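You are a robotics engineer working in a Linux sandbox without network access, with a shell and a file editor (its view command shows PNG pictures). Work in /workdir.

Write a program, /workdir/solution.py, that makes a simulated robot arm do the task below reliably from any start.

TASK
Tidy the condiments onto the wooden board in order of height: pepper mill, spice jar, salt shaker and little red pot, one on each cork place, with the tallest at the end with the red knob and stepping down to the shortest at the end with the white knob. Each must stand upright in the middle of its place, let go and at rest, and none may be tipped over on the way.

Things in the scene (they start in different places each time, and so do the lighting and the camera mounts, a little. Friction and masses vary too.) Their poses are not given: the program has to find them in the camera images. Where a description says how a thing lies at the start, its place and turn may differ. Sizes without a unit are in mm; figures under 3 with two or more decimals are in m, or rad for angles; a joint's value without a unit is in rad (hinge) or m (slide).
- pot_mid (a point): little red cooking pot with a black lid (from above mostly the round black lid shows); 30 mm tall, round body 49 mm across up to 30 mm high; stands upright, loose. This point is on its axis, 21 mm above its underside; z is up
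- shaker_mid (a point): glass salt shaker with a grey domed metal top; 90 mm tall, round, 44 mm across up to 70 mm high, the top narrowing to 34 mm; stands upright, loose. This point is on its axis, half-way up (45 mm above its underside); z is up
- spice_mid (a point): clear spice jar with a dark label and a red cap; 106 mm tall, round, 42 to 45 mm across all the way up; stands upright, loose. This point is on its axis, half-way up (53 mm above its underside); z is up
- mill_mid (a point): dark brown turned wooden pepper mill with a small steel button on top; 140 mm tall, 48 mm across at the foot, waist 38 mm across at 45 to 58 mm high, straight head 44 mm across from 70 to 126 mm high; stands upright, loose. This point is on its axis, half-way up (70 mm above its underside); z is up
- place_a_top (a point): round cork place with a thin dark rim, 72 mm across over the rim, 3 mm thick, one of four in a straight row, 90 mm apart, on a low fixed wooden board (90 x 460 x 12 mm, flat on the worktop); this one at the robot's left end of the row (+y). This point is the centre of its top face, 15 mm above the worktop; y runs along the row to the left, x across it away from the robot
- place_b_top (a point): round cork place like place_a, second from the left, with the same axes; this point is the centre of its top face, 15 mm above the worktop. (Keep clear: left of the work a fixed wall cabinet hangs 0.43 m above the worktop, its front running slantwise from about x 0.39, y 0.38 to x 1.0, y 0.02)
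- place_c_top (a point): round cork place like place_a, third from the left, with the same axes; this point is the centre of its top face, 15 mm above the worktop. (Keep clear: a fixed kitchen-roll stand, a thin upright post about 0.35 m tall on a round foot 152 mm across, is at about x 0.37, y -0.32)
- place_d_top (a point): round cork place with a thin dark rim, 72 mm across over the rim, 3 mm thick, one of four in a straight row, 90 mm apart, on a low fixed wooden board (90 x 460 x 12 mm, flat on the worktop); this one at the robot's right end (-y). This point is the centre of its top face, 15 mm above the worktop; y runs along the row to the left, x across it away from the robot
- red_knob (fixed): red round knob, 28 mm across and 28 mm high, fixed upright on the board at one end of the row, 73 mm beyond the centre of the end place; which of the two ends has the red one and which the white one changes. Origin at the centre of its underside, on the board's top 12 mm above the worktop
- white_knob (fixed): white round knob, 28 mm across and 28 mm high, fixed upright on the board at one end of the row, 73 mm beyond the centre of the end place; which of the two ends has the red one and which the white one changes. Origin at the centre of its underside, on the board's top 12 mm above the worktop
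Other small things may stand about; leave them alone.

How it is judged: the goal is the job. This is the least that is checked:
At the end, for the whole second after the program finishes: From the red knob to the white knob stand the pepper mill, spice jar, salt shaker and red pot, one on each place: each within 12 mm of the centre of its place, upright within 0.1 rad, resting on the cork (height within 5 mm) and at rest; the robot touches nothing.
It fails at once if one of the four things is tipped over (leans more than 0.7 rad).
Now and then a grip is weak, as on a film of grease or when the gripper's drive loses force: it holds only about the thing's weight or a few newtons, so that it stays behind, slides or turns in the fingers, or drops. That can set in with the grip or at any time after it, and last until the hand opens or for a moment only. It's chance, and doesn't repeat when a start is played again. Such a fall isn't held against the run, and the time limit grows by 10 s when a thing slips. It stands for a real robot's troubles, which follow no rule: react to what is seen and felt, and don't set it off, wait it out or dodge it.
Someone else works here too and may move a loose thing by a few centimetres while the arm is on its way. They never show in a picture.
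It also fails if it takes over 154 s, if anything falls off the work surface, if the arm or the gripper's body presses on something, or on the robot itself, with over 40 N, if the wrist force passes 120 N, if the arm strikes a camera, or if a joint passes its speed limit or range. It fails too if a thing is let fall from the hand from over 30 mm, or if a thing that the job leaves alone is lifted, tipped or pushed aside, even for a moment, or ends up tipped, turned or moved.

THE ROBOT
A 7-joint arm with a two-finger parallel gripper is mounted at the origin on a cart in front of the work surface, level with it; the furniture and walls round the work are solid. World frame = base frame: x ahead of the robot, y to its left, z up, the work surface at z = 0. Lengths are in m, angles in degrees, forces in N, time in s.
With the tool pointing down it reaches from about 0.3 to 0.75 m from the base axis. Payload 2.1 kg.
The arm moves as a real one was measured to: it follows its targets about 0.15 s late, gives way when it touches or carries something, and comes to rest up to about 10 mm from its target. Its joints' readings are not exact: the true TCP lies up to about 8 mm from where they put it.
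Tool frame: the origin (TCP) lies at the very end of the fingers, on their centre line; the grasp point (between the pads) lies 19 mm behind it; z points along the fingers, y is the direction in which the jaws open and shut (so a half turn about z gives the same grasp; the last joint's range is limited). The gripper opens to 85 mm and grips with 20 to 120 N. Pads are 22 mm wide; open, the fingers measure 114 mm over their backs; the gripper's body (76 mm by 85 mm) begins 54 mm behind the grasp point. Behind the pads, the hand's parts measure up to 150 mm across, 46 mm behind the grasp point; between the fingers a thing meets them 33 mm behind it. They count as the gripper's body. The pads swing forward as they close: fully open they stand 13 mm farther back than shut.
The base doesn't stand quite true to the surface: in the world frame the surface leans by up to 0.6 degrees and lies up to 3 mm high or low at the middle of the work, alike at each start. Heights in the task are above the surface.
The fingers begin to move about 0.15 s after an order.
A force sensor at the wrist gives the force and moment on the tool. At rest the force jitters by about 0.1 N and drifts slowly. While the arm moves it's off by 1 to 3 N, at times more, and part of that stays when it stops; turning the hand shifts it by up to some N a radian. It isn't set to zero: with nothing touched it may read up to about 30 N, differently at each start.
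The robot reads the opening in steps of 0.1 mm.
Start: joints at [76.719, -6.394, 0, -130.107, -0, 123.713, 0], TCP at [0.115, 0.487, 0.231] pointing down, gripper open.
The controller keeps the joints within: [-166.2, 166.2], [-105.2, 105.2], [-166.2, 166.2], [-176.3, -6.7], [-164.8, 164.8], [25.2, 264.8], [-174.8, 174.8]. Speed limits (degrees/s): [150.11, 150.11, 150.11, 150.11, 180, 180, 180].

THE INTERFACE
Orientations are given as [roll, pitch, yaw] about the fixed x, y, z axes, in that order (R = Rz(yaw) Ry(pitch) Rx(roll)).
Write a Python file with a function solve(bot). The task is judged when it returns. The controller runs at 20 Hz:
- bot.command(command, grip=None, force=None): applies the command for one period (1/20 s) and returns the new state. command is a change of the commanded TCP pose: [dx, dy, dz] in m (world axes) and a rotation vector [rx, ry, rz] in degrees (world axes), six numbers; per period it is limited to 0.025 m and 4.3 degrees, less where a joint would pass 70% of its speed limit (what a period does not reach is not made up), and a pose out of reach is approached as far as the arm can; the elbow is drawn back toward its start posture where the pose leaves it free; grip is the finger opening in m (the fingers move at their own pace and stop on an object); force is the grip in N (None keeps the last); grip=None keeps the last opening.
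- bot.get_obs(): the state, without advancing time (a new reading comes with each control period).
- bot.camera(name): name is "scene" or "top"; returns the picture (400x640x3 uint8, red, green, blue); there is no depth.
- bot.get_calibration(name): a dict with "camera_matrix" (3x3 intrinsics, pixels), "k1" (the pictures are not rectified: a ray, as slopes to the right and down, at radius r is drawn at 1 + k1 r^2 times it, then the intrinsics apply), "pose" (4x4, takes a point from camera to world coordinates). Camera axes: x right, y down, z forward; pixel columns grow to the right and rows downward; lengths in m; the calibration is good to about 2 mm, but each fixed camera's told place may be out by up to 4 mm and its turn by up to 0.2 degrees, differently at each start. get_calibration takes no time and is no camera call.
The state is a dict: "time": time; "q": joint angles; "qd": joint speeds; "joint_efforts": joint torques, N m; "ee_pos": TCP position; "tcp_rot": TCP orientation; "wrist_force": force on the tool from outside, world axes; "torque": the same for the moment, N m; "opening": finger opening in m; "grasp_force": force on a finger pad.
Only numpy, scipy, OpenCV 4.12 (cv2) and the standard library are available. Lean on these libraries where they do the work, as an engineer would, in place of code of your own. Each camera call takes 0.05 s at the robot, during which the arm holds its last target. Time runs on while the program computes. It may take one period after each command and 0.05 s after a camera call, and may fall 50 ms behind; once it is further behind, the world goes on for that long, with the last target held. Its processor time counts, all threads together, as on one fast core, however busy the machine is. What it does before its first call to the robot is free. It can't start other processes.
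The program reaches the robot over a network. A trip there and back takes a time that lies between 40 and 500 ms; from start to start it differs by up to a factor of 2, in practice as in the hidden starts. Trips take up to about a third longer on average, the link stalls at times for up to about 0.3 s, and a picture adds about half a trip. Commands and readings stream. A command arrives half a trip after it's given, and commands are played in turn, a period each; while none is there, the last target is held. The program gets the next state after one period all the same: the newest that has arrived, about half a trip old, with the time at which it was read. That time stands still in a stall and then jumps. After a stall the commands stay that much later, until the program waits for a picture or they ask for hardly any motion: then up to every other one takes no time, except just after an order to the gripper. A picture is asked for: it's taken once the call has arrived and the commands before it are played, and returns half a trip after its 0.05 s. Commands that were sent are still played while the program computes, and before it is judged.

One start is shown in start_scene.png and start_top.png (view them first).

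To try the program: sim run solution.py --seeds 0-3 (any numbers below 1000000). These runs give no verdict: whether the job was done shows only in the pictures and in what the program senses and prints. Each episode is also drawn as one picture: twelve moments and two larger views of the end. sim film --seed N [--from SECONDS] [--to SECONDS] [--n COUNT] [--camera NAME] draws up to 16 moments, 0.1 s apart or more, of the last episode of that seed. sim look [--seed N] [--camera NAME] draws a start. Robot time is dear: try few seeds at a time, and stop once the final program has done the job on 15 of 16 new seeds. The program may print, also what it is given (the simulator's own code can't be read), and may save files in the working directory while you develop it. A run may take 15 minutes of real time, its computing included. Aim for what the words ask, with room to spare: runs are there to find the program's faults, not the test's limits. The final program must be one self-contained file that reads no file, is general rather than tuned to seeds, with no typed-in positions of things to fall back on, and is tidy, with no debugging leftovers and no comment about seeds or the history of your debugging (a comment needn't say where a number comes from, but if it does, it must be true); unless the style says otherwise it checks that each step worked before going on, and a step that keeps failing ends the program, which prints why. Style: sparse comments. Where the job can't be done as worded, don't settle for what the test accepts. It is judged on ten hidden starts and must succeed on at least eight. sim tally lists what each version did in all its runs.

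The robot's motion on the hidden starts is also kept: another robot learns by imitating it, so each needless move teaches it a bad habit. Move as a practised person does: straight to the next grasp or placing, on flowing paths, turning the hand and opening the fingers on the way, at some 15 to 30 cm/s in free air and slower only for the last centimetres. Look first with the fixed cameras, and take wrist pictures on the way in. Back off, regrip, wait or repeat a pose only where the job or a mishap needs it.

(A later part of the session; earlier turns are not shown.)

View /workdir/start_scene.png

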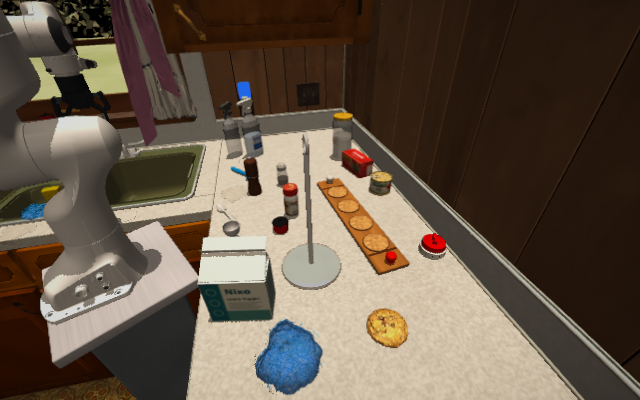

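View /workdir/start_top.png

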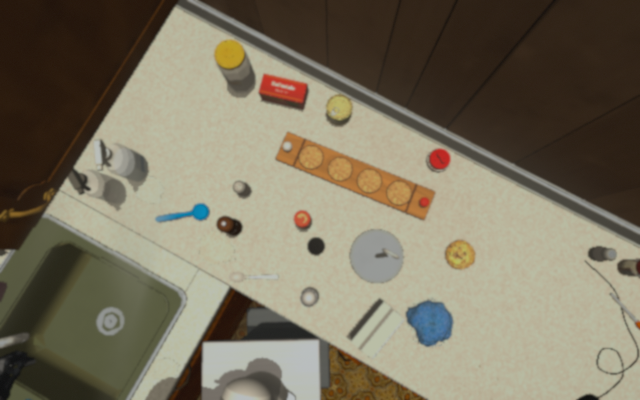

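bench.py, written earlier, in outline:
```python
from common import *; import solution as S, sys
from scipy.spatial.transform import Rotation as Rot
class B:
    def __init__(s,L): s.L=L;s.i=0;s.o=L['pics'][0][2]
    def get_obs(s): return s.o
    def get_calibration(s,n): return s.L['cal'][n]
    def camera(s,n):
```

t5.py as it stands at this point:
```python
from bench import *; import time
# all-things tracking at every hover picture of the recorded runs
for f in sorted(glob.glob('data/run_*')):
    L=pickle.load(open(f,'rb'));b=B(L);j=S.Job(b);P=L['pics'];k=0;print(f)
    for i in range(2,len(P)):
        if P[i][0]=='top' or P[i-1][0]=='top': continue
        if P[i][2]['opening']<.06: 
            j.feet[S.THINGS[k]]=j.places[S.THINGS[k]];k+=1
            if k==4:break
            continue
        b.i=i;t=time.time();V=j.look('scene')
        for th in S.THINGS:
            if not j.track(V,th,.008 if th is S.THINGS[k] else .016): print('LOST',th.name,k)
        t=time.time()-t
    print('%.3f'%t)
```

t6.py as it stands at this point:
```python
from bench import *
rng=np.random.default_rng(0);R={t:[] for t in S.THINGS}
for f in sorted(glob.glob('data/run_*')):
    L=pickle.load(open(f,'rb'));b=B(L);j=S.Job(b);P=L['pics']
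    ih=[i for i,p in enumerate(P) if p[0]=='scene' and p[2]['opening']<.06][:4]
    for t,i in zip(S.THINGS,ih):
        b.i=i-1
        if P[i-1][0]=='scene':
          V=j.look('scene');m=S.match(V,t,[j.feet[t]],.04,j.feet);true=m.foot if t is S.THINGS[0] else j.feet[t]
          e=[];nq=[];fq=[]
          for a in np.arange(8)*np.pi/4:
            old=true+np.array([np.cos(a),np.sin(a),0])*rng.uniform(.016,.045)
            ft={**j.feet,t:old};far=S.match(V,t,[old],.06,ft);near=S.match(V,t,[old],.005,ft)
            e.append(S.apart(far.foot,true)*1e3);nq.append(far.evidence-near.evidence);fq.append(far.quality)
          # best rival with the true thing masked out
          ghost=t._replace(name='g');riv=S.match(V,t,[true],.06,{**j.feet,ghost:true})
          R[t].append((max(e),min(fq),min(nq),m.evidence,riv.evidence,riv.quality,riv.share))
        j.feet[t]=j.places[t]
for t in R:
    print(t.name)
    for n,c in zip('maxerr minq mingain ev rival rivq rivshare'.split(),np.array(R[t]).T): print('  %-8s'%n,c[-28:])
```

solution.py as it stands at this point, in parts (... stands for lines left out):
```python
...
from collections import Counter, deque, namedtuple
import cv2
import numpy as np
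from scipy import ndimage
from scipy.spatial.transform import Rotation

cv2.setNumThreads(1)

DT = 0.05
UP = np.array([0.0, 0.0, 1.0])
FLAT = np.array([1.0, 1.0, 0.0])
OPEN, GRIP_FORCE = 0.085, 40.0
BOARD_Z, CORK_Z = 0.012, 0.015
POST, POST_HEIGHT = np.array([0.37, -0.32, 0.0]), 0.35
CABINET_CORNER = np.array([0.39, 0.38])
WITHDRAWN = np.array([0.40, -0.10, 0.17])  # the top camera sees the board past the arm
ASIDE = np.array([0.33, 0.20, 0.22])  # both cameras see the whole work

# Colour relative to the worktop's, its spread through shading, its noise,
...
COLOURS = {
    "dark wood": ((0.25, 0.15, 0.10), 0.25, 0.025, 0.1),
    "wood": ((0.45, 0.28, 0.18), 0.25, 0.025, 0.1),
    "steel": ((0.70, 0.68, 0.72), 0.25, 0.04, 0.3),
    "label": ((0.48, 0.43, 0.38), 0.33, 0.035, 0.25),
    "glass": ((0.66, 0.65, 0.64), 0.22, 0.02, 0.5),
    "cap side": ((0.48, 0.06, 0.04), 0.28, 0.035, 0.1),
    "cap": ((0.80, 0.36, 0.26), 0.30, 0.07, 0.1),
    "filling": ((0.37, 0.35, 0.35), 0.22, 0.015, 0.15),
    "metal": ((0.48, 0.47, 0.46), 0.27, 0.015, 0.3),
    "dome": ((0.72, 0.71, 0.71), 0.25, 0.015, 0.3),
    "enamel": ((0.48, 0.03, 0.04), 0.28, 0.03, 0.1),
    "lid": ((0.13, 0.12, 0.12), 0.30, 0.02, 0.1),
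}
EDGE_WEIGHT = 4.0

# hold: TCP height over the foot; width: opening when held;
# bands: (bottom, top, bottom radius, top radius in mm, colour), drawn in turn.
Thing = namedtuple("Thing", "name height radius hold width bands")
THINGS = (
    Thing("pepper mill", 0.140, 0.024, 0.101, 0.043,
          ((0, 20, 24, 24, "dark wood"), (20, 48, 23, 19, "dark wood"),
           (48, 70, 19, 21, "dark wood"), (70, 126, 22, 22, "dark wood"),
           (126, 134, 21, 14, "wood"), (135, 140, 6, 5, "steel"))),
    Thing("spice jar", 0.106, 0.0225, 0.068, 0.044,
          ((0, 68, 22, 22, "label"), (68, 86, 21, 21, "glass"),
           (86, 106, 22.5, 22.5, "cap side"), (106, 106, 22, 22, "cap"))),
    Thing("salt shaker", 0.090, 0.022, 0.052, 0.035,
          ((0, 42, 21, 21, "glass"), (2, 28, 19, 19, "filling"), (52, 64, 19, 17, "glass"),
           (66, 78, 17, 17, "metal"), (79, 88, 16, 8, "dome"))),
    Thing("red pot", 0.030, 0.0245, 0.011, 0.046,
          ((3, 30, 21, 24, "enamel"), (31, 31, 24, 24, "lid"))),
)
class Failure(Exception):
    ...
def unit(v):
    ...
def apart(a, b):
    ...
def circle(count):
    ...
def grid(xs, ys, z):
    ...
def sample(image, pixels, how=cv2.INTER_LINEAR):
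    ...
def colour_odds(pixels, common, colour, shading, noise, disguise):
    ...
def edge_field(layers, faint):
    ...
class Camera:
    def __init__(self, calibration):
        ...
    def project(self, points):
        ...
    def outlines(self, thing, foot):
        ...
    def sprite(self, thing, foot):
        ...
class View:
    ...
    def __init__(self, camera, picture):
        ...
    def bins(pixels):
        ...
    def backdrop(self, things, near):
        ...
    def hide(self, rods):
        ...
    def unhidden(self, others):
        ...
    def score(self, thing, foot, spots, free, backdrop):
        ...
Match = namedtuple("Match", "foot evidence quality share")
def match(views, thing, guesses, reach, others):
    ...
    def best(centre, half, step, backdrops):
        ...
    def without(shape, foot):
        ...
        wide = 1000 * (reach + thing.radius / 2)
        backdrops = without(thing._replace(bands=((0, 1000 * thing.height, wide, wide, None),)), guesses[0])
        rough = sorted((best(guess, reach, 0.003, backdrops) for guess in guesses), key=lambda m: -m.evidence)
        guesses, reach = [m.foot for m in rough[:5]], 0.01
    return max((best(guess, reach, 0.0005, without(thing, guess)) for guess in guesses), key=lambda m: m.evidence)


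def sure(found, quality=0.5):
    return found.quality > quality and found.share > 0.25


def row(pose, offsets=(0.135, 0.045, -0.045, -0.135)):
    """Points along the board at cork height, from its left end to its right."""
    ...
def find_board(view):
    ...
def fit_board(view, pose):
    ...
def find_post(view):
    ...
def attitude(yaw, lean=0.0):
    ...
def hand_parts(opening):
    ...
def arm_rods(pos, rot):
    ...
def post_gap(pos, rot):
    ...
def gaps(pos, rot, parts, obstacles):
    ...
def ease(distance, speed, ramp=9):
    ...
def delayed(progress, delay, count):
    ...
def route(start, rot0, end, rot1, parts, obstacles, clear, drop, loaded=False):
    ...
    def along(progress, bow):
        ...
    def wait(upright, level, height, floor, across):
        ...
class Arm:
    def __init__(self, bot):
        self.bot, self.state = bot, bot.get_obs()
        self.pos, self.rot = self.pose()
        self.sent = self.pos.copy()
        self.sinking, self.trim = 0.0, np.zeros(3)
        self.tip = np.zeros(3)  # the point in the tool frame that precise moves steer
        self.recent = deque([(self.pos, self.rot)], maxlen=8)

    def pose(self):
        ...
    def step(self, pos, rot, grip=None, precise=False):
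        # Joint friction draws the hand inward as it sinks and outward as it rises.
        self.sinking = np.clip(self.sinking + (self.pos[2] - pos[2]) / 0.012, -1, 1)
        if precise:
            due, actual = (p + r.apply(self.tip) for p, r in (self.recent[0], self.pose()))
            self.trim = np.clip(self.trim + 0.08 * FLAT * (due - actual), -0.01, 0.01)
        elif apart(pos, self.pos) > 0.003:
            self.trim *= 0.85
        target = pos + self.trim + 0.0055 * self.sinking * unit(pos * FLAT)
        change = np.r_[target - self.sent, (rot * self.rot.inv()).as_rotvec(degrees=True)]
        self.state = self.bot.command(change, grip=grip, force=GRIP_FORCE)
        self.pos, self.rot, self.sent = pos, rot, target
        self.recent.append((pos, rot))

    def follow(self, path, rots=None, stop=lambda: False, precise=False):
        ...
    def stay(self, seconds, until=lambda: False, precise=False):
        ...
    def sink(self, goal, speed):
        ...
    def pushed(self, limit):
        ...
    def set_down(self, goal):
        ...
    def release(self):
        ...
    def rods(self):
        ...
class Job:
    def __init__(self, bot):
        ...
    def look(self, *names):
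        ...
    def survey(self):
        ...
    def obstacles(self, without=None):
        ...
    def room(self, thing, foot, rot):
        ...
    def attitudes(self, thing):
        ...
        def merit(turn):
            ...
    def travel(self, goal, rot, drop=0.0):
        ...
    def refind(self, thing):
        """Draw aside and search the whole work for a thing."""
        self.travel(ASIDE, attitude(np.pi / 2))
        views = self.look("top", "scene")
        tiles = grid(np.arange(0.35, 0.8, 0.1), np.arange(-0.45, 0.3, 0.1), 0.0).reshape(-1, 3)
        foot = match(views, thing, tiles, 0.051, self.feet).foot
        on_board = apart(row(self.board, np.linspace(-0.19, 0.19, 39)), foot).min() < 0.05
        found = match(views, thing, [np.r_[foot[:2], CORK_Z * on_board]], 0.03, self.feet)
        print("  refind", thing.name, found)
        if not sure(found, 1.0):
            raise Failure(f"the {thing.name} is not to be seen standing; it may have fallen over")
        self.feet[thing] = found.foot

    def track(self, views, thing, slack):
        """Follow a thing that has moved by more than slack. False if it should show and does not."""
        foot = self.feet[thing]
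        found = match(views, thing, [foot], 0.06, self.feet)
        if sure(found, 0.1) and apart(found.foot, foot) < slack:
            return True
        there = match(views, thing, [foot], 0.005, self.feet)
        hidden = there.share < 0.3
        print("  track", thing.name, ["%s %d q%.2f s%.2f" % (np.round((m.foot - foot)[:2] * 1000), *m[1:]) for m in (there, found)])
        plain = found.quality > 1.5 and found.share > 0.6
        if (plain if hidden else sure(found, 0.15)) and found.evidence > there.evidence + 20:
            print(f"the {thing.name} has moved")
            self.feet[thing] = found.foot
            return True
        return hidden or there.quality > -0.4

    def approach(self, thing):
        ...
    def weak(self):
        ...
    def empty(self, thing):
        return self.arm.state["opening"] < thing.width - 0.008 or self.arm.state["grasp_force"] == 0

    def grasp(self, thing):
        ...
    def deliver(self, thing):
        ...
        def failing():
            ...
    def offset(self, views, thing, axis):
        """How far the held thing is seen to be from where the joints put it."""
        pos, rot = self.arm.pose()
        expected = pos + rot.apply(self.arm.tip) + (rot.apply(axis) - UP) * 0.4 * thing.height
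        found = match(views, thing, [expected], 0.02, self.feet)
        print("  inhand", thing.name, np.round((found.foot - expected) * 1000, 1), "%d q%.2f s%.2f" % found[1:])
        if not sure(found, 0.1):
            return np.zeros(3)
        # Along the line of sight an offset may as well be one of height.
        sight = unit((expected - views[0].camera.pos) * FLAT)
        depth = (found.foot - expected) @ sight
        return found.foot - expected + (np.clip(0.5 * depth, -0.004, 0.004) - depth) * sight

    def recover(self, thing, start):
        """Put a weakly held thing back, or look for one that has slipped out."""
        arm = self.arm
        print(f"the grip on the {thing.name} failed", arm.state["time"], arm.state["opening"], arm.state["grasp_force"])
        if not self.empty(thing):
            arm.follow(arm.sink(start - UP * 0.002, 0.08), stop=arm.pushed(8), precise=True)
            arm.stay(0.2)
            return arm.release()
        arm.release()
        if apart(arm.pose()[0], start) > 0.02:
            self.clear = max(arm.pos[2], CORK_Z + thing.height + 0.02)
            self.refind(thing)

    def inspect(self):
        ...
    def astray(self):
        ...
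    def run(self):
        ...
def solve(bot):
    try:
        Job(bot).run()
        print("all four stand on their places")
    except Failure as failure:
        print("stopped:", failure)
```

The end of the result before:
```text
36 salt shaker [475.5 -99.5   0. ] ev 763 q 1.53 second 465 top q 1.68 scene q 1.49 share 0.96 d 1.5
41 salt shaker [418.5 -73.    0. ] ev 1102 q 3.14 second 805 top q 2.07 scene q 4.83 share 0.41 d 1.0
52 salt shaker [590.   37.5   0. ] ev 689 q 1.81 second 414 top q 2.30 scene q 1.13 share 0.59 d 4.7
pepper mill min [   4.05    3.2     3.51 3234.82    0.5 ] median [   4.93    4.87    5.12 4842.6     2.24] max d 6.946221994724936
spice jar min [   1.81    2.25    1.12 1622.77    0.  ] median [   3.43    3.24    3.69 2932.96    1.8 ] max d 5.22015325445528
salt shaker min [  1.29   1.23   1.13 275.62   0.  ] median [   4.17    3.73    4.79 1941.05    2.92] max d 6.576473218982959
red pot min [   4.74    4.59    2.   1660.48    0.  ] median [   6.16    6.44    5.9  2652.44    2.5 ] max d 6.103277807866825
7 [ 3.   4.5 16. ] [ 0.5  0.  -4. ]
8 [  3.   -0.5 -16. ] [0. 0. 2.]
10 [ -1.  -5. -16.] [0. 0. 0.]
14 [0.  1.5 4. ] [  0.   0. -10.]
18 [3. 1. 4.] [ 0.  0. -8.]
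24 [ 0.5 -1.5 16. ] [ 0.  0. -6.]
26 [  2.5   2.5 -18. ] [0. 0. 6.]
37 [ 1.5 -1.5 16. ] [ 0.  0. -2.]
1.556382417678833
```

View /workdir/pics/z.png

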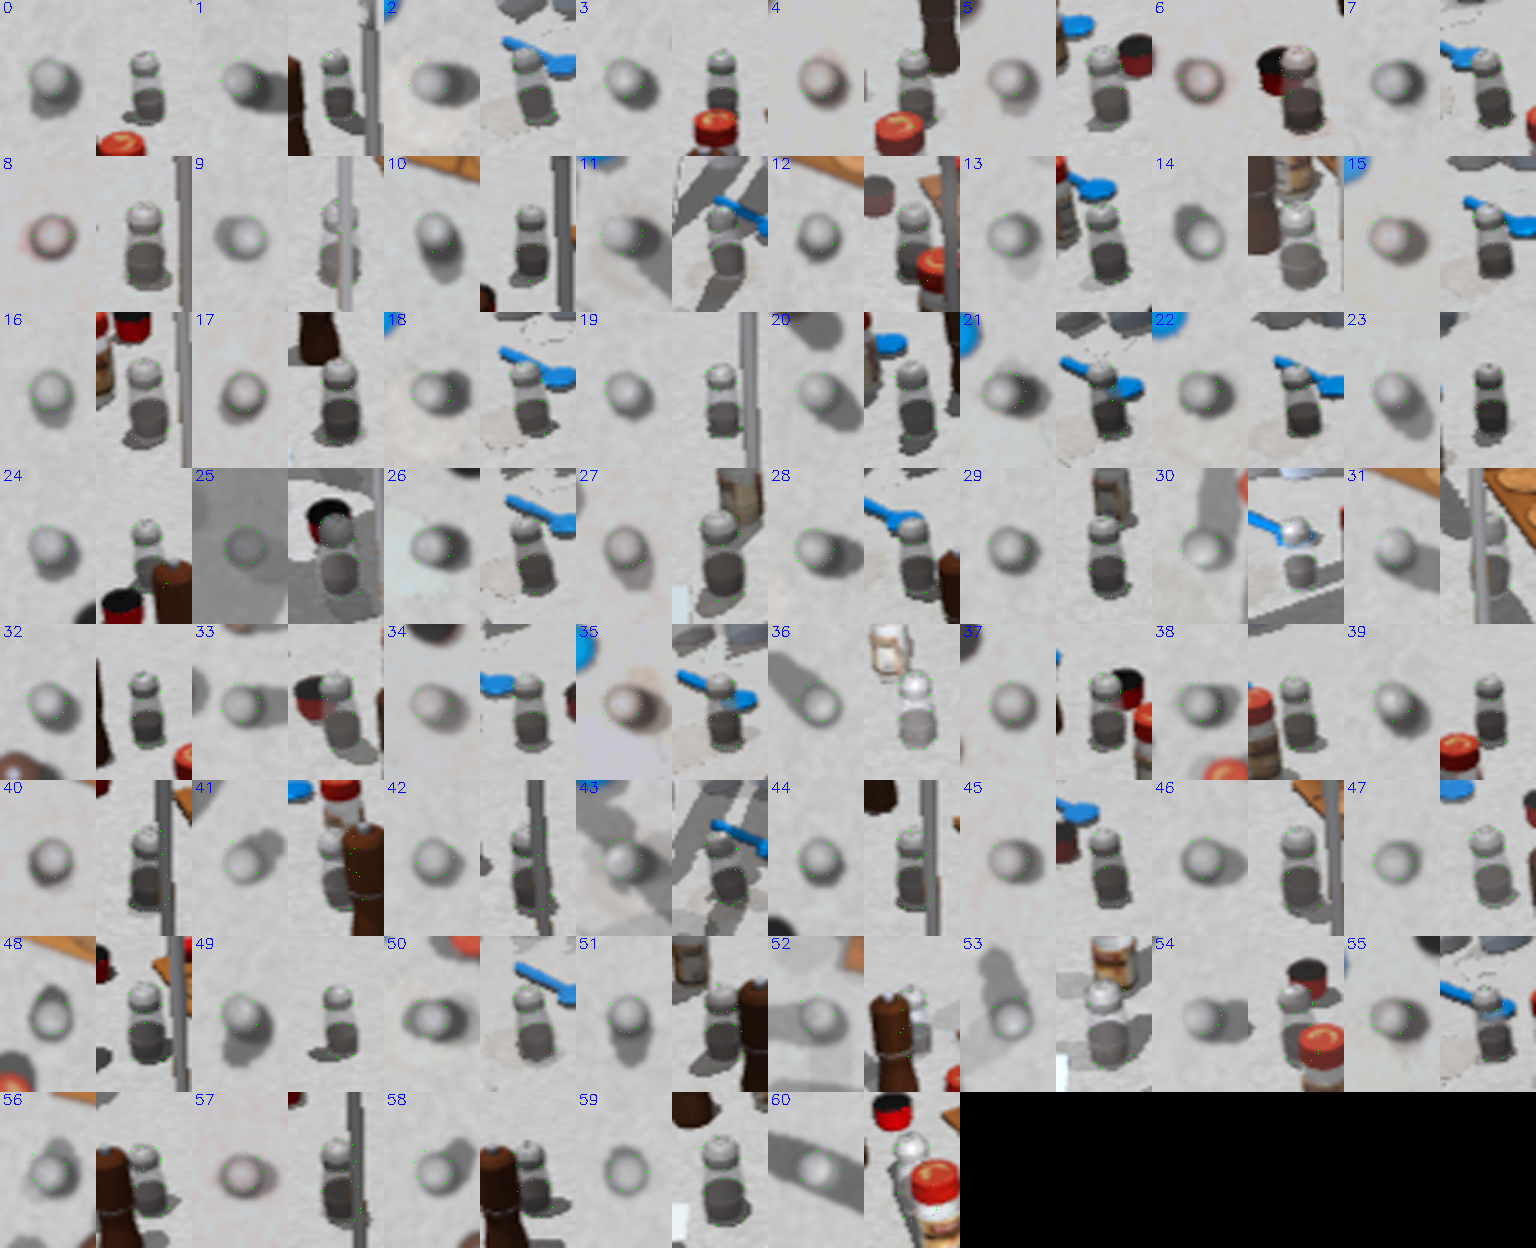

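```bash
cd /workdir; ls old | wc -l; cp $(ls old/run_* | tail -8) data/; cat > t6.py <<'E'
from bench import *
S.EDGE_WEIGHT=float(sys.argv[1])
rng=np.random.default_rng(0);R={t:[] for t in S.THINGS}
for f in sorted(set(glob.glob('data/run_*')+sorted(glob.glob('old/run_*'))[:12])):
    L=pickle.load(open(f,'rb'));b=B(L);j=S.Job(b);P=L['pics']
    ih=[i for i,p in enumerate(P) if p[0]=='scene' and p[2]['opening']<.06][:4]
    for t,i in zip(S.THINGS,ih):
        b.i=i-1
        if P[i-1][0]=='scene':
          V=j.look('scene');m=S.match(V,t,[j.feet[t]],.04,j.feet);true=m.foot if t is S.THINGS[0] else j.feet[t]
          e=[];nq=[];fq=[];em=[]
          for a in np.arange(4)*np.pi/2+.9:
            old=true+np.array([np.cos(a),np.sin(a),0])*rng.uniform(.016,.04)
            ft={**j.feet,t:old};far=S.match(V,t,[old],.06,ft);near=S.match(V,t,[old],.005,ft)
            e.append(S.apart(far.foot,true)*1e3);nq.append(far.evidence-near.evidence);fq.append(far.quality)
          ghost=t._replace(name='g');o={**j.feet,ghost:true};riv=S.match(V,t,[true],.06,o)
          for dx in((.05,-.03,0),(-.05,.03,0)):
            x=S.match(V,t,[true+dx],.005,o)
            if x.share>.3 and x.evidence>-9e3: em.append(x.quality)
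          R[t].append((max(e),min(fq),min(nq),m.evidence-riv.evidence,riv.quality*(riv.share>.25),max(em+[-3])))
        j.feet[t]=j.places[t]
for t in R:
    a=np.sort(np.array(R[t]).T);print('%-12s'%t.name,'maxerr',a[0,-3:],'minq',a[1,:3],'mingain',a[2,:2],'lead',a[3,:2],'rivq',a[4,-4:],'emptyq',a[5,-4:])
E
sed -i 's/^if __name__==.__main__.:$/&\n  if len(sys.argv)>1: S.EDGE_WEIGHT=float(sys.argv[1])/' bench.py
sed -i 's/^S.sure=/import sys;S.EDGE_WEIGHT=float(sys.argv[1])\nS.sure=/' t7.py
for w in 4 8; do (python3 t6.py $w; python3 bench.py $w | grep -E "^[a-z]|err|q " | cut -c1-130) > e$w.txt & python3 t7.py $w | grep -v '^(' > f$w.txt & done; wait; cat e4.txt f4.txt e8.txt f8.txt
```

```text
20
pepper mill  maxerr [1.8 2.2 2.8] minq [3.4 3.8 4.2] mingain [108.7 109.2] lead [1310.8 1537.6] rivq [-0. -0. -0. -0.] emptyq [-1.9 -1.8 -1.4 -0.6]
spice jar    maxerr [3.4 4.3 4.3] minq [1.9 1.9 2.2] mingain [ 64.5 115. ] lead [764.2 776.6] rivq [-0.  -0.  -0.   0.8] emptyq [-1.  -0.7 -0.7 -0.7]
salt shaker  maxerr [3.4 3.7 4.7] minq [1.4 1.5 1.5] mingain [ 74.3 102.1] lead [281.  307.5] rivq [0.6 0.6 0.8 1. ] emptyq [0.  0.1 0.2 0.5]
red pot      maxerr [3.9 4.1 4.7] minq [3.2 4.5 4.9] mingain [225.9 256.3] lead [486.5 580.8] rivq [-0. -0. -0. -0.] emptyq [-1.5 -1.3 -0.9 -0.6]
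pepper mill
   err lat     m -3.8 sd 2.7 [-5.1 -5.   4.4 -4.7 -4.4 -5.6 -4.6 -0.7 -3.  -6.4 -3.2 -2.  -5.8 -6.5 -4.6]
   err along   m -1.5 sd 2.7 [ 1.2 -2.4 -5.3 -3.2 -0.5  1.2  1.7 -2.4 -1.9 -0.4 -4.2 -6.3  0.5  3.2 -3.5]
   q inhand    m  2.7 sd 1.0 [1.6 2.3 3.2 3.5 4.  2.8 1.7 2.9 4.8 1.9 2.5 4.  1.1 2.5 2.3]
   q final     m  3.9 sd 0.7 [4.8 4.7 3.5 4.4 3.7 3.6 3.1 4.2 2.4 4.6 4.1 3.4 4.7 2.6 4.3]
   q hover     m  4.8 sd 0.6 [4.4 5.1 3.9 3.4 5.2 5.1 5.1 4.7 5.1 4.9 4.8 5.9 4.2 5.  4.7]
spice jar
   err lat     m -2.1 sd 1.1 [-1.2 -2.3  0.1 -2.  -1.9 -1.  -3.1 -2.5 -3.3 -2.5  0.1 -1.8 -2.7 -3.8 -2.9]
   err along   m -3.3 sd 2.3 [-4.3  1.9 -7.7 -4.9 -2.2 -6.  -3.  -2.3  0.  -3.8 -4.9 -3.7 -1.8 -2.5 -4.3]
   q inhand    m  2.1 sd 0.4 [1.3 1.6 2.1 2.5 2.3 2.7 1.8 2.2 2.5 1.8 2.2 2.3 1.9 2.4 1.7]
   q final     m  3.1 sd 0.2 [3.5 3.1 3.1 3.3 3.1 2.7 3.2 3.3 3.  3.1 3.2 3.2 2.8 2.8 3.2]
   q hover     m  2.8 sd 0.5 [1.9 2.9 2.7 3.  2.3 3.  3.  2.6 3.2 2.2 2.8 3.6 2.3 3.3 3.1]
salt shaker
   err lat     m -4.3 sd 1.8 [-0.6 -4.9 -6.1 -4.1 -2.4 -3.6 -2.9 -4.5 -3.5 -7.  -2.3 -3.4 -7.7 -5.7 -5. ]
   err along   m -2.4 sd 1.6 [-5.2 -4.  -4.3 -1.4 -3.4 -2.4 -1.  -3.8  0.3 -2.6 -4.3 -1.9 -2.3 -0.2 -0.2]
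   q inhand    m  2.5 sd 0.7 [1.9 1.9 1.7 3.5 2.6 2.9 3.1 2.  3.6 2.3 2.  3.2 1.4 2.7 2.9]
   q final     m  3.7 sd 0.6 [4.5 3.3 3.5 4.4 4.1 3.9 3.8 4.2 3.7 3.4 4.8 2.6 3.1 2.8 3.4]
   q hover     m  2.6 sd 0.9 [1.5 1.8 1.7 3.9 2.3 3.5 3.  1.8 4.1 3.5 1.6 2.9 1.5 3.4 3.1]
red pot
   err lat     m -1.5 sd 1.4 [-1.3 -3.9 -1.8 -0.9 -2.6 -1.  -4.  -0.6 -0.5 -3.1  0.4 -2.1 -0.4  0.7 -1.8]
   err along   m -5.3 sd 3.0 [ -5.9  -3.7  -7.6  -1.8 -10.   -3.5   1.   -5.8  -4.8  -8.2  -7.2  -2.1  -5.1  -4.  -10.3]
   q inhand    m  3.9 sd 0.5 [3.2 4.6 3.8 4.3 3.3 4.5 4.  4.2 4.8 3.2 3.5 4.5 3.4 3.8 3.3]
   q final     m  5.1 sd 0.3 [5.7 5.2 5.4 5.2 4.9 4.4 5.  5.3 5.  5.4 5.4 5.4 5.2 4.9 4.5]
   q hover     m  5.5 sd 0.9 [5.  6.3 6.2 3.1 5.1 5.9 6.  6.1 5.1 6.1 5.5 6.4 4.4 5.3 6.1]
36 salt shaker [475.5 -99.5   0. ] ev 763 q 1.53 second 465 top q 1.68 scene q 1.49 share 0.96 d 1.5
41 salt shaker [418.5 -73.    0. ] ev 1102 q 3.14 second 805 top q 2.07 scene q 4.83 share 0.41 d 1.0
52 salt shaker [590.   37.5   0. ] ev 689 q 1.81 second 414 top q 2.30 scene q 1.13 share 0.59 d 4.7
pepper mill min [   4.05    3.2     3.51 3234.82    0.5 ] median [   4.93    4.87    5.12 4842.6     2.24] max d 6.946221994724936
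spice jar min [   1.81    2.25    1.12 1622.77    0.  ] median [   3.43    3.24    3.69 2932.96    1.8 ] max d 5.22015325445528
salt shaker min [  1.29   1.23   1.13 275.62   0.  ] median [   4.17    3.73    4.79 1941.05    2.92] max d 6.576473218982959
red pot min [   4.74    4.59    2.   1660.48    0.  ] median [   6.16    6.44    5.9  2652.44    2.5 ] max d 6.103277807866825
pepper mill  maxerr [2.2 2.2 2.5] minq [4.3 4.4 4.9] mingain [134.4 166.3] lead [1593.5 1917.1] rivq [-0. -0. -0. -0.] emptyq [-1.8 -1.8 -1.6 -0.5]
spice jar    maxerr [2.7 3.8 4.4] minq [2.8 2.8 3. ] mingain [ 98.7 224.3] lead [1021.  1106.2] rivq [-0.  -0.   0.1  0.7] emptyq [-0.6 -0.6 -0.5 -0.3]
salt shaker  maxerr [3.4 3.5 4.9] minq [2.3 2.4 2.4] mingain [101.2 128.3] lead [421.2 474.4] rivq [0.9 0.9 1.2 1.3] emptyq [0.1 0.2 0.3 0.9]
red pot      maxerr [3.7 3.9 4.9] minq [4.7 6.  6.7] mingain [269.1 305.9] lead [698.4 769.1] rivq [-0.  -0.   0.3  0.4] emptyq [-1.1 -0.7 -0.5 -0.4]
pepper mill
   err lat     m -3.8 sd 2.7 [-4.9 -4.9  4.6 -4.8 -4.6 -5.4 -4.8 -0.7 -3.1 -6.4 -3.2 -2.  -6.1 -6.5 -4.8]
   err along   m -1.9 sd 2.6 [ 0.6 -2.9 -5.  -4.4 -0.8  0.8  1.3 -3.1 -2.6 -0.4 -2.4 -6.3 -0.5  3.  -5.5]
   q inhand    m  3.3 sd 1.0 [2.2 2.9 3.5 4.  4.5 3.5 2.3 3.6 5.6 2.4 3.2 4.6 1.7 3.  3. ]
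   q final     m  5.2 sd 0.8 [6.2 6.1 4.8 5.7 5.  4.9 4.3 5.5 3.6 5.9 5.4 4.5 6.1 3.8 5.6]
   q hover     m  5.8 sd 0.7 [5.1 6.1 4.7 4.3 6.3 6.3 6.1 5.5 6.4 5.9 5.9 7.1 5.  5.7 5.8]
spice jar
   err lat     m -2.3 sd 1.4 [-1.5 -2.5 -0.2 -2.  -1.9  0.  -4.2 -2.4 -3.6 -2.5  0.  -1.8 -3.5 -4.9 -3.2]
   err along   m -3.3 sd 2.1 [-4.7  1.6 -8.  -4.1 -2.2 -5.2 -2.8 -2.5 -0.3 -3.8 -4.2 -3.7 -2.4 -2.4 -4.2]
   q inhand    m  2.8 sd 0.4 [2.1 2.2 2.7 3.1 3.  3.3 2.5 3.  3.2 2.4 3.  2.9 2.7 3.1 2.3]
   q final     m  4.3 sd 0.2 [4.7 4.3 4.2 4.6 4.2 3.9 4.3 4.5 4.1 4.3 4.3 4.3 3.9 3.8 4.4]
   q hover     m  3.9 sd 0.6 [2.8 4.2 3.7 3.9 3.3 4.  4.1 3.8 4.6 3.  3.8 4.8 3.6 4.6 4.3]
salt shaker
   err lat     m -4.4 sd 1.9 [-1.  -5.1 -6.4 -4.6 -3.  -3.6 -3.4 -5.1 -3.5 -6.8 -2.3 -2.6 -8.2 -5.8 -4.9]
   err along   m -2.9 sd 1.9 [-5.4 -4.3 -5.6 -2.2 -4.  -3.4 -1.7 -3.5  0.3 -4.  -4.8 -2.8 -2.8  0.5 -0.1]
   q inhand    m  3.2 sd 0.7 [2.5 2.5 2.3 4.2 3.5 3.4 3.6 2.9 4.6 2.8 2.7 3.8 2.1 3.3 3.5]
   q final     m  5.3 sd 0.7 [6.3 5.  5.1 6.  5.9 5.5 5.3 5.8 5.2 5.2 6.6 4.  4.8 4.  5. ]
   q hover     m  3.8 sd 1.0 [2.5 3.  2.8 5.1 3.2 4.8 4.1 2.8 5.5 4.8 2.3 4.2 2.7 4.5 4.3]
red pot
   err lat     m -2.2 sd 1.9 [-3.8 -4.3 -1.4 -1.3 -4.7  0.1 -6.5 -0.9 -0.9 -3.3 -0.3 -3.2 -0.8  0.  -1.6]
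   err along   m -5.4 sd 3.1 [ -6.3  -3.4  -7.9  -1.2 -10.   -3.8   0.   -5.9  -4.9  -9.   -7.5  -1.8  -4.4  -3.5 -10.9]
   q inhand    m  4.9 sd 0.6 [4.3 5.7 4.7 5.5 4.6 5.3 5.  5.4 6.  4.1 4.3 5.2 4.5 4.8 4.2]
   q final     m  6.4 sd 0.4 [7.  6.5 6.6 6.6 6.2 5.7 6.2 6.6 6.2 6.7 6.7 6.7 6.4 6.1 5.8]
   q hover     m  7.3 sd 0.9 [6.7 8.1 8.1 4.8 6.8 7.7 8.  8.  6.8 7.8 7.2 8.1 6.  7.  7.9]
41 salt shaker [418.5 -72.5   0. ] ev 1437 q 4.11 second 1069 top q 3.17 scene q 5.72 share 0.42 d 1.1
pepper mill min [   5.29    4.67    4.56 3979.64    0.5 ] median [   6.15    6.44    6.16 5814.95    2.55] max d 6.708203932499375
spice jar min [   2.83    3.49    2.   2150.65    0.  ] median [   4.7     4.65    4.87 3668.33    1.8 ] max d 5.59016994374948
salt shaker min [  2.3    2.43   2.21 367.91   0.71] median [   5.61    5.1     6.13 2285.83    2.92] max d 5.024937810560449
red pot min [   6.12    5.93    2.   1777.12    0.  ] median [   7.57    7.77    7.47 2988.28    2.5 ] max d 5.830951894845305
```

```bash
cd /workdir; python3 - <<'E'
import re
s=open('solution.py').read()
def rep(a,b):
    global s
    assert s.count(a)==1,(a,s.count(a)); s=s.replace(a,b)
rep("EDGE_WEIGHT = 4.0","EDGE_WEIGHT = 8.0")
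rep("def sure(found, quality=0.5):","def sure(found, quality=1.5):")
rep("rough[:5]","rough[:4]")
rep("if not sure(found, 1.0):\n            raise","if not sure(found, 1.8):\n            raise")
rep("if sure(found, 0.1) and apart","if sure(found) and apart")
rep("plain = found.quality > 1.5 and","plain = found.quality > 3 and")
rep("sure(found, 0.15)) and found.evidence > there.evidence + 20","sure(found)) and found.evidence > there.evidence + 30")
rep("there.quality > -0.4","there.quality > 0.7")
rep("if not sure(found, 0.1):\n            return np.zeros","if not sure(found, 1.0):\n            return np.zeros")
rep('''        expected = pos + rot.apply(self.arm.tip) + (rot.apply(axis) - UP) * 0.4 * thing.height
''','''        expected = pos + rot.apply(self.arm.tip) + (rot.apply(axis) - UP) * 0.4 * thing.height - UP * SAG
''')
rep("BOARD_Z, CORK_Z","SAG = 0.002  # a carried thing hangs this much lower than the joints tell\nBOARD_Z, CORK_Z")
s=re.sub(r' *print\("  .*\n','',s)
rep('''failed", arm.state["time"], arm.state["opening"], arm.state["grasp_force"])''','''failed")''')
rep('''        return self.arm.state["opening"] < thing.width - 0.008 or self.arm.state["grasp_force"] == 0
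''','''        state = self.arm.state
        return state["opening"] < thing.width - 0.008 or state["time"] - self.arm.last_felt > 0.4
''')
rep('''        self.pos, self.rot, self.sent = pos, rot, target
''','''        if self.state["grasp_force"] > 0:
            self.last_felt = self.state["time"]
        self.pos, self.rot, self.sent = pos, rot, target
''')
rep("        self.sinking, self.trim = 0.0, np.zeros(3)\n","        self.sinking, self.trim, self.last_felt = 0.0, np.zeros(3), 0.0\n")
rep('''        return state["opening"] < thing.width - 0.008 or state["time"] - self.arm.last_felt > 0.4
''','''        unfelt = state["grasp_force"] <= 0 and state["time"] - self.arm.last_felt > 0.4
        return unfelt or state["opening"] < thing.width - 0.008
''')
rep('''        if apart(arm.pose()[0], start) > 0.02:
            self.clear = max(arm.pos[2], CORK_Z + thing.height + 0.02)
            self.refind(thing)
''','''        self.clear = max(arm.pos[2], CORK_Z + thing.height + 0.01)
        if apart(arm.pose()[0], start) > 0.06:
            self.refind(thing)
''')
rep('''        Job(bot).run()
        print("all four stand on their places")
''','''        job = Job(bot)
        job.run()
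        print("done; off centre:", ", ".join(f"{thing.name} {1000 * apart(job.feet[thing], place):.1f} mm"
                                             for thing, place in job.places.items()))
''')
open('solution.py','w').write(s)
E
sed -i 's/.008 if th/.01 if th/; s#sorted(glob.glob(.data/run_\*.))#sorted(set(glob.glob("data/run_*")+sorted(glob.glob("old/run_*"))[:12]))#' t5.py; python3 t5.py | grep -v run_ | tr '\n' ' '; echo; sed -n '395,720p' solution.py
```

```text
0.076 the pepper mill has moved 0.074 0.073 0.073 the pepper mill has moved 0.075 0.077 0.078 the pepper mill has moved 0.075 0.076 0.086 0.074 the pepper mill has moved 0.086 the pepper mill has moved 0.071 0.084 0.083 0.084 0.084 the pepper mill has moved 0.082 the pepper mill has moved 0.085 0.073 0.086 0.076 0.084 0.086 the pepper mill has moved 0.083 0.086 the pepper mill has moved 0.084 
    return min(options, key=lambda option: option[0])[1:]


# ---------------------------------------------------------------- moving

class Arm:
    def __init__(self, bot):
        self.bot, self.state = bot, bot.get_obs()
        self.pos, self.rot = self.pose()
        self.sent = self.pos.copy()
        self.sinking, self.trim, self.last_felt = 0.0, np.zeros(3), 0.0
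        self.tip = np.zeros(3)  # the point in the tool frame that precise moves steer
        self.recent = deque([(self.pos, self.rot)], maxlen=8)

    def pose(self):
        return np.array(self.state["ee_pos"]), Rotation.from_euler("xyz", self.state["tcp_rot"], degrees=True)

    def step(self, pos, rot, grip=None, precise=False):
        # Joint friction draws the hand inward as it sinks and outward as it rises.
        self.sinking = np.clip(self.sinking + (self.pos[2] - pos[2]) / 0.012, -1, 1)
        if precise:
            due, actual = (p + r.apply(self.tip) for p, r in (self.recent[0], self.pose()))
            self.trim = np.clip(self.trim + 0.08 * FLAT * (due - actual), -0.01, 0.01)
        elif apart(pos, self.pos) > 0.003:
            self.trim *= 0.85
        target = pos + self.trim + 0.0055 * self.sinking * unit(pos * FLAT)
        change = np.r_[target - self.sent, (rot * self.rot.inv()).as_rotvec(degrees=True)]
        self.state = self.bot.command(change, grip=grip, force=GRIP_FORCE)
        if self.state["grasp_force"] > 0:
            self.last_felt = self.state["time"]
        self.pos, self.rot, self.sent = pos, rot, target
        self.recent.append((pos, rot))

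    def follow(self, path, rots=None, stop=lambda: False, precise=False):
        """True if the path was followed to its end."""
        for i, pos in enumerate(path):
            self.step(pos, self.rot if rots is None else rots[i], precise=precise)
            if stop():
                return False
        return True

    def stay(self, seconds, until=lambda: False, precise=False):
        """True if the condition came about in time."""
        return not self.follow([self.pos] * round(seconds / DT), stop=until, precise=precise)

    def sink(self, goal, speed):
        """A path down to the goal that lines up over it first."""
        down = ease(self.pos[2] - goal[2], speed, 7)
        across = delayed(ease(0, 1, 5), 0, len(down))
        return self.pos + np.c_[across, across, down] * (goal - self.pos)

    def pushed(self, limit):
        """A test for an upward force beyond the present one."""
        rest = self.state["wrist_force"][2]
        return lambda: self.state["wrist_force"][2] - rest > limit

    def set_down(self, goal):
        """Lower until the load is felt to stand, at most a little past the goal, and let go."""
        pos, rot = self.pose()
        miss = goal + self.rot.apply(self.tip) - pos - rot.apply(self.tip)
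        # The base joint sticks, so a small sideways correction is given some extra.
        sideways = unit(np.cross(UP, pos))
        self.trim = self.trim + np.clip(miss @ sideways, -0.003, 0.003) * sideways
        touched = self.pushed(3)
        if self.follow(self.sink(goal - UP * 0.014, 0.035), stop=touched, precise=True):
            self.stay(0.5, touched)
        self.release()

    def release(self):
        """Stop pressing and open the fingers."""
        held, self.tip = self.state["opening"], np.zeros(3)
        self.step(np.r_[self.pos[:2], max(self.pos[2], self.state["ee_pos"][2] - 0.002)], self.rot, grip=OPEN)
        if not self.stay(2, lambda: self.state["opening"] > min(held + 0.006, OPEN - 0.003)):
            raise Failure("the fingers do not open")

    def rods(self):
        pos, rot = self.pose()
        half = self.state["opening"] / 2
        rods = [(a, b, radius + 0.015) for a, b, radius in arm_rods(pos, rot)]
        for side in (-1, 1):
            tip, knuckle, palm = pos + rot.apply([(0, side * (half + 0.007), -0.014),
                                                  (0, side * (half + 0.015), -0.07), (0, 0, -0.09)])
            rods += [(tip, knuckle, 0.012), (knuckle, palm, 0.02)]
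        return rods


# ---------------------------------------------------------------- the job

class Job:
    def __init__(self, bot):
        self.bot, self.arm = bot, Arm(bot)
        self.cameras = {name: Camera(bot.get_calibration(name)) for name in ("top", "scene")}
        self.feet = {}
        self.clear = 0.0
        self.survey()

    def look(self, *names):
        views = []
        for name in names:
            view = View(self.cameras[name], self.bot.camera(name))
            self.arm.state = self.bot.get_obs()
            view.hide(self.arm.rods() + [(self.post, self.post + UP * POST_HEIGHT, 0.006)])
            views.append(view)
        return views

    def survey(self):
        top, scene = views = [View(camera, self.bot.camera(name)) for name, camera in self.cameras.items()]
        board = fit_board(top, find_board(top))
        # Shift the cameras so that they agree on the board.
        discord = (fit_board(scene, board) - board) / 2
        top.camera.pos[:2] += discord[:2]
        scene.camera.pos[:2] -= discord[:2]
        self.board = board + discord
        self.post = find_post(scene)
        self.knobs = row(self.board, (0.208, -0.208)) + UP * 0.02
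        colours = sample(top.image, top.camera.project(self.knobs[:, None] + circle(8) * 0.004)).mean(1)
        left, right = colours[:, 1] / colours[:, 0]
        if abs(left - right) < 0.2:
            raise Failure("the knobs cannot be told apart")
        self.places = dict(zip(THINGS, row(self.board)[::1 if left < right else -1]))

        for view in views:
            view.hide([(self.post, self.post + UP * POST_HEIGHT, 0.006)])
        tiles = grid(np.arange(0.37, 0.7, 0.1), np.arange(-0.25, 0.2, 0.1), 0.0).reshape(-1, 3)
        mill, spice, shaker, pot = THINGS
        for thing in (mill, spice, pot, shaker):
            self.feet[thing] = match(views, thing, tiles, 0.051, self.feet).foot
        for thing in THINGS:
            found = match(views, thing, [self.feet[thing]], 0.01, self.feet)
            if not sure(found):
                raise Failure(f"the {thing.name} is not to be seen")
            self.feet[thing] = found.foot

        spots = grid(np.arange(0.25, 0.8, 0.01), np.arange(-0.5, 0.3, 0.01), BOARD_Z)
        pixels = top.camera.project(spots)
        cover = cv2.erode(top.unhidden(self.feet), np.ones((5, 5), np.uint8))
        coloured = (np.ptp(sample(top.image, pixels), axis=-1) > 0.25) & (sample(cover, pixels) > 0)
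        self.clutter = np.c_[spots[coloured] + UP * 0.012, np.full(coloured.sum(), 0.005)]

    def obstacles(self, without=None):
        things = [(*(foot + UP * t.height), t.radius) for t, foot in self.feet.items() if t is not without]
        return np.array(things + [(*(knob + UP * 0.005), 0.014) for knob in self.knobs])

    def room(self, thing, foot, rot):
        """The open hand's least gap to its neighbours when at the thing."""
        pos = foot + UP * thing.hold
        sideways, over = gaps(pos, rot, hand_parts(OPEN), np.vstack([self.obstacles(thing), self.clutter]))
        return np.maximum(sideways, pos[2] - over).min()

    def attitudes(self, thing):
        """How to hold the hand at the grasp and at the place: jaws across the row, upright
        unless the wrist must lean away from the post, turned to miss the neighbours."""
        place, foot = self.places[thing], self.feet[thing]
        options = [(self.board[2] + np.radians(90 - twist), np.radians(lean))
                   for twist, lean in ((0, 0), (20, 8), (35, 15))]
        yaw, lean = max(options, key=lambda o: min(0.042, post_gap(place + UP * thing.hold, attitude(*o))))

        def merit(turn):
            rot = attitude(yaw + turn, lean)
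            return (min(0.02, self.room(thing, foot, rot)) + min(0.04, post_gap(foot + UP * thing.hold, rot))
                    - 0.004 * abs(turn))

        bearing = np.arctan2(foot[1], foot[0])
        turn = max((t for t in np.radians(np.arange(-90, 91, 15)) if abs(yaw + t - bearing) < 2.6), key=merit)
        return attitude(yaw + turn, lean), attitude(yaw, lean)

    def travel(self, goal, rot, drop=0.0):
        arm = self.arm
        arm.follow(*route(arm.pos, arm.rot, goal, rot, hand_parts(OPEN), self.obstacles(), self.clear, drop))
        self.clear = 0.0

    def refind(self, thing):
        """Draw aside and search the whole work for a thing."""
        self.travel(ASIDE, attitude(np.pi / 2))
        views = self.look("top", "scene")
        tiles = grid(np.arange(0.35, 0.8, 0.1), np.arange(-0.45, 0.3, 0.1), 0.0).reshape(-1, 3)
        foot = match(views, thing, tiles, 0.051, self.feet).foot
        on_board = apart(row(self.board, np.linspace(-0.19, 0.19, 39)), foot).min() < 0.05
        found = match(views, thing, [np.r_[foot[:2], CORK_Z * on_board]], 0.03, self.feet)
        if not sure(found, 1.8):
            raise Failure(f"the {thing.name} is not to be seen standing; it may have fallen over")
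        self.feet[thing] = found.foot

    def track(self, views, thing, slack):
        """Follow a thing that has moved by more than slack. False if it should show and does not."""
        foot = self.feet[thing]
        found = match(views, thing, [foot], 0.06, self.feet)
        if sure(found) and apart(found.foot, foot) < slack:
            return True
        there = match(views, thing, [foot], 0.005, self.feet)
        hidden = there.share < 0.3
        plain = found.quality > 3 and found.share > 0.6
        if (plain if hidden else sure(found)) and found.evidence > there.evidence + 30:
            print(f"the {thing.name} has moved")
            self.feet[thing] = found.foot
            return True
        return hidden or there.quality > 0.7

    def approach(self, thing):
        """Come over the thing and see at the last moment where it and the others stand."""
        above = UP * (thing.height + 0.015)
        foot = self.feet[thing]
        self.travel(foot + above, self.attitudes(thing)[0], 0.02)
        views = self.look("scene")
        for other in (thing, *(t for t in THINGS if t is not thing)):
            if not self.track(views, other, 0.01 if other is thing else 0.016):
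                print(f"the {other.name} is not where it was")
                self.refind(other)
                return False
        rot = self.attitudes(thing)[0]
        if self.feet[thing] is not foot or not rot.approx_equal(self.arm.rot):
            self.travel(self.feet[thing] + above, rot)
        return True

    def weak(self):
        return self.arm.state["grasp_force"] < 0.4 * GRIP_FORCE

    def empty(self, thing):
        state = self.arm.state
        unfelt = state["grasp_force"] <= 0 and state["time"] - self.arm.last_felt > 0.4
        return unfelt or state["opening"] < thing.width - 0.008

    def grasp(self, thing):
        arm, foot = self.arm, self.feet[thing]
        self.clear = foot[2] + thing.height + 0.005
        if arm.follow(arm.sink(foot + UP * thing.hold, 0.11), stop=arm.pushed(9), precise=True):
            arm.step(arm.pos, arm.rot, grip=0.0, precise=True)
            arm.stay(0.25, precise=True)
            arm.stay(1.2, lambda: not self.weak())
            arm.stay(DT)
            if not self.weak() and abs(arm.state["opening"] - thing.width) < 0.008:
                return True
        print(f"no good grip on the {thing.name}")
        arm.release()
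        return False

    def deliver(self, thing):
        """Carry the held thing to its place and stand it there, unless the grip fails."""
        arm, place, start = self.arm, self.places[thing], self.arm.pos
        pos, rot = arm.pose()
        # The jaws have centred the thing between them.
        arm.tip, axis = rot.inv().apply([self.feet[thing] - pos, UP]) * [1, 0, 1]
        rot = self.attitudes(thing)[1]
        goal = place - rot.apply(arm.tip)
        parts = np.vstack([hand_parts(thing.width), np.r_[arm.tip, thing.radius]])
        path = route(start, arm.rot, goal + UP * 0.016, rot, parts, self.obstacles(thing), self.clear, 0.02, True)

        def failing():
            return self.empty(thing) or (self.weak() and apart(arm.pos, start) < 0.015)

        if not arm.follow(*path, stop=failing) or arm.stay(0.1, failing):
            return self.recover(thing, start)
        views = self.look("scene")
        if self.empty(thing):
            return self.recover(thing, start)
        goal = goal - self.offset(views, thing, axis)
        arm.set_down(goal)
        self.feet[thing] = place
        self.clear = place[2] + thing.height + 0.005

    def offset(self, views, thing, axis):
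        """How far the held thing is seen to be from where the joints put it."""
        pos, rot = self.arm.pose()
        expected = pos + rot.apply(self.arm.tip) + (rot.apply(axis) - UP) * 0.4 * thing.height - UP * SAG
        found = match(views, thing, [expected], 0.02, self.feet)
        if not sure(found, 1.0):
            return np.zeros(3)
        # Along the line of sight an offset may as well be one of height.
        sight = unit((expected - views[0].camera.pos) * FLAT)
        depth = (found.foot - expected) @ sight
        return found.foot - expected + (np.clip(0.5 * depth, -0.004, 0.004) - depth) * sight

    def recover(self, thing, start):
        """Put a weakly held thing back, or look for one that has slipped out."""
        arm = self.arm
        print(f"the grip on the {thing.name} failed")
        if not self.empty(thing):
            arm.follow(arm.sink(start - UP * 0.002, 0.08), stop=arm.pushed(8), precise=True)
            arm.stay(0.2)
            return arm.release()
        arm.release()
        self.clear = max(arm.pos[2], CORK_Z + thing.height + 0.01)
        if apart(arm.pose()[0], start) > 0.06:
            self.refind(thing)

    def inspect(self):
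        """Withdraw and measure all four from above."""
        self.travel(WITHDRAWN, attitude(self.board[2] + np.pi / 2))
        views = self.look("top")
        for thing, place in self.places.items():
            found = match(views, thing, [place], 0.06, self.feet)
            if sure(found):
                self.feet[thing] = found.foot
            else:
                self.refind(thing)

    def astray(self):
        return [thing for thing in THINGS if apart(self.feet[thing], self.places[thing]) > 0.009]

    def run(self):
        tries = Counter()
        while self.astray():
            thing = self.astray()[0]
            tries[thing] += 1
            if tries[thing] > 5:
                raise Failure(f"the {thing.name} cannot be brought to its place")
            if self.approach(thing) and self.grasp(thing):
                self.deliver(thing)
            if not self.astray():
                self.inspect()


def solve(bot):
    try:
        job = Job(bot)
        job.run()
        print("done; off centre:", ", ".join(f"{thing.name} {1000 * apart(job.feet[thing], place):.1f} mm"
                                             for thing, place in job.places.items()))
    except Failure as failure:
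        print("stopped:", failure)
```

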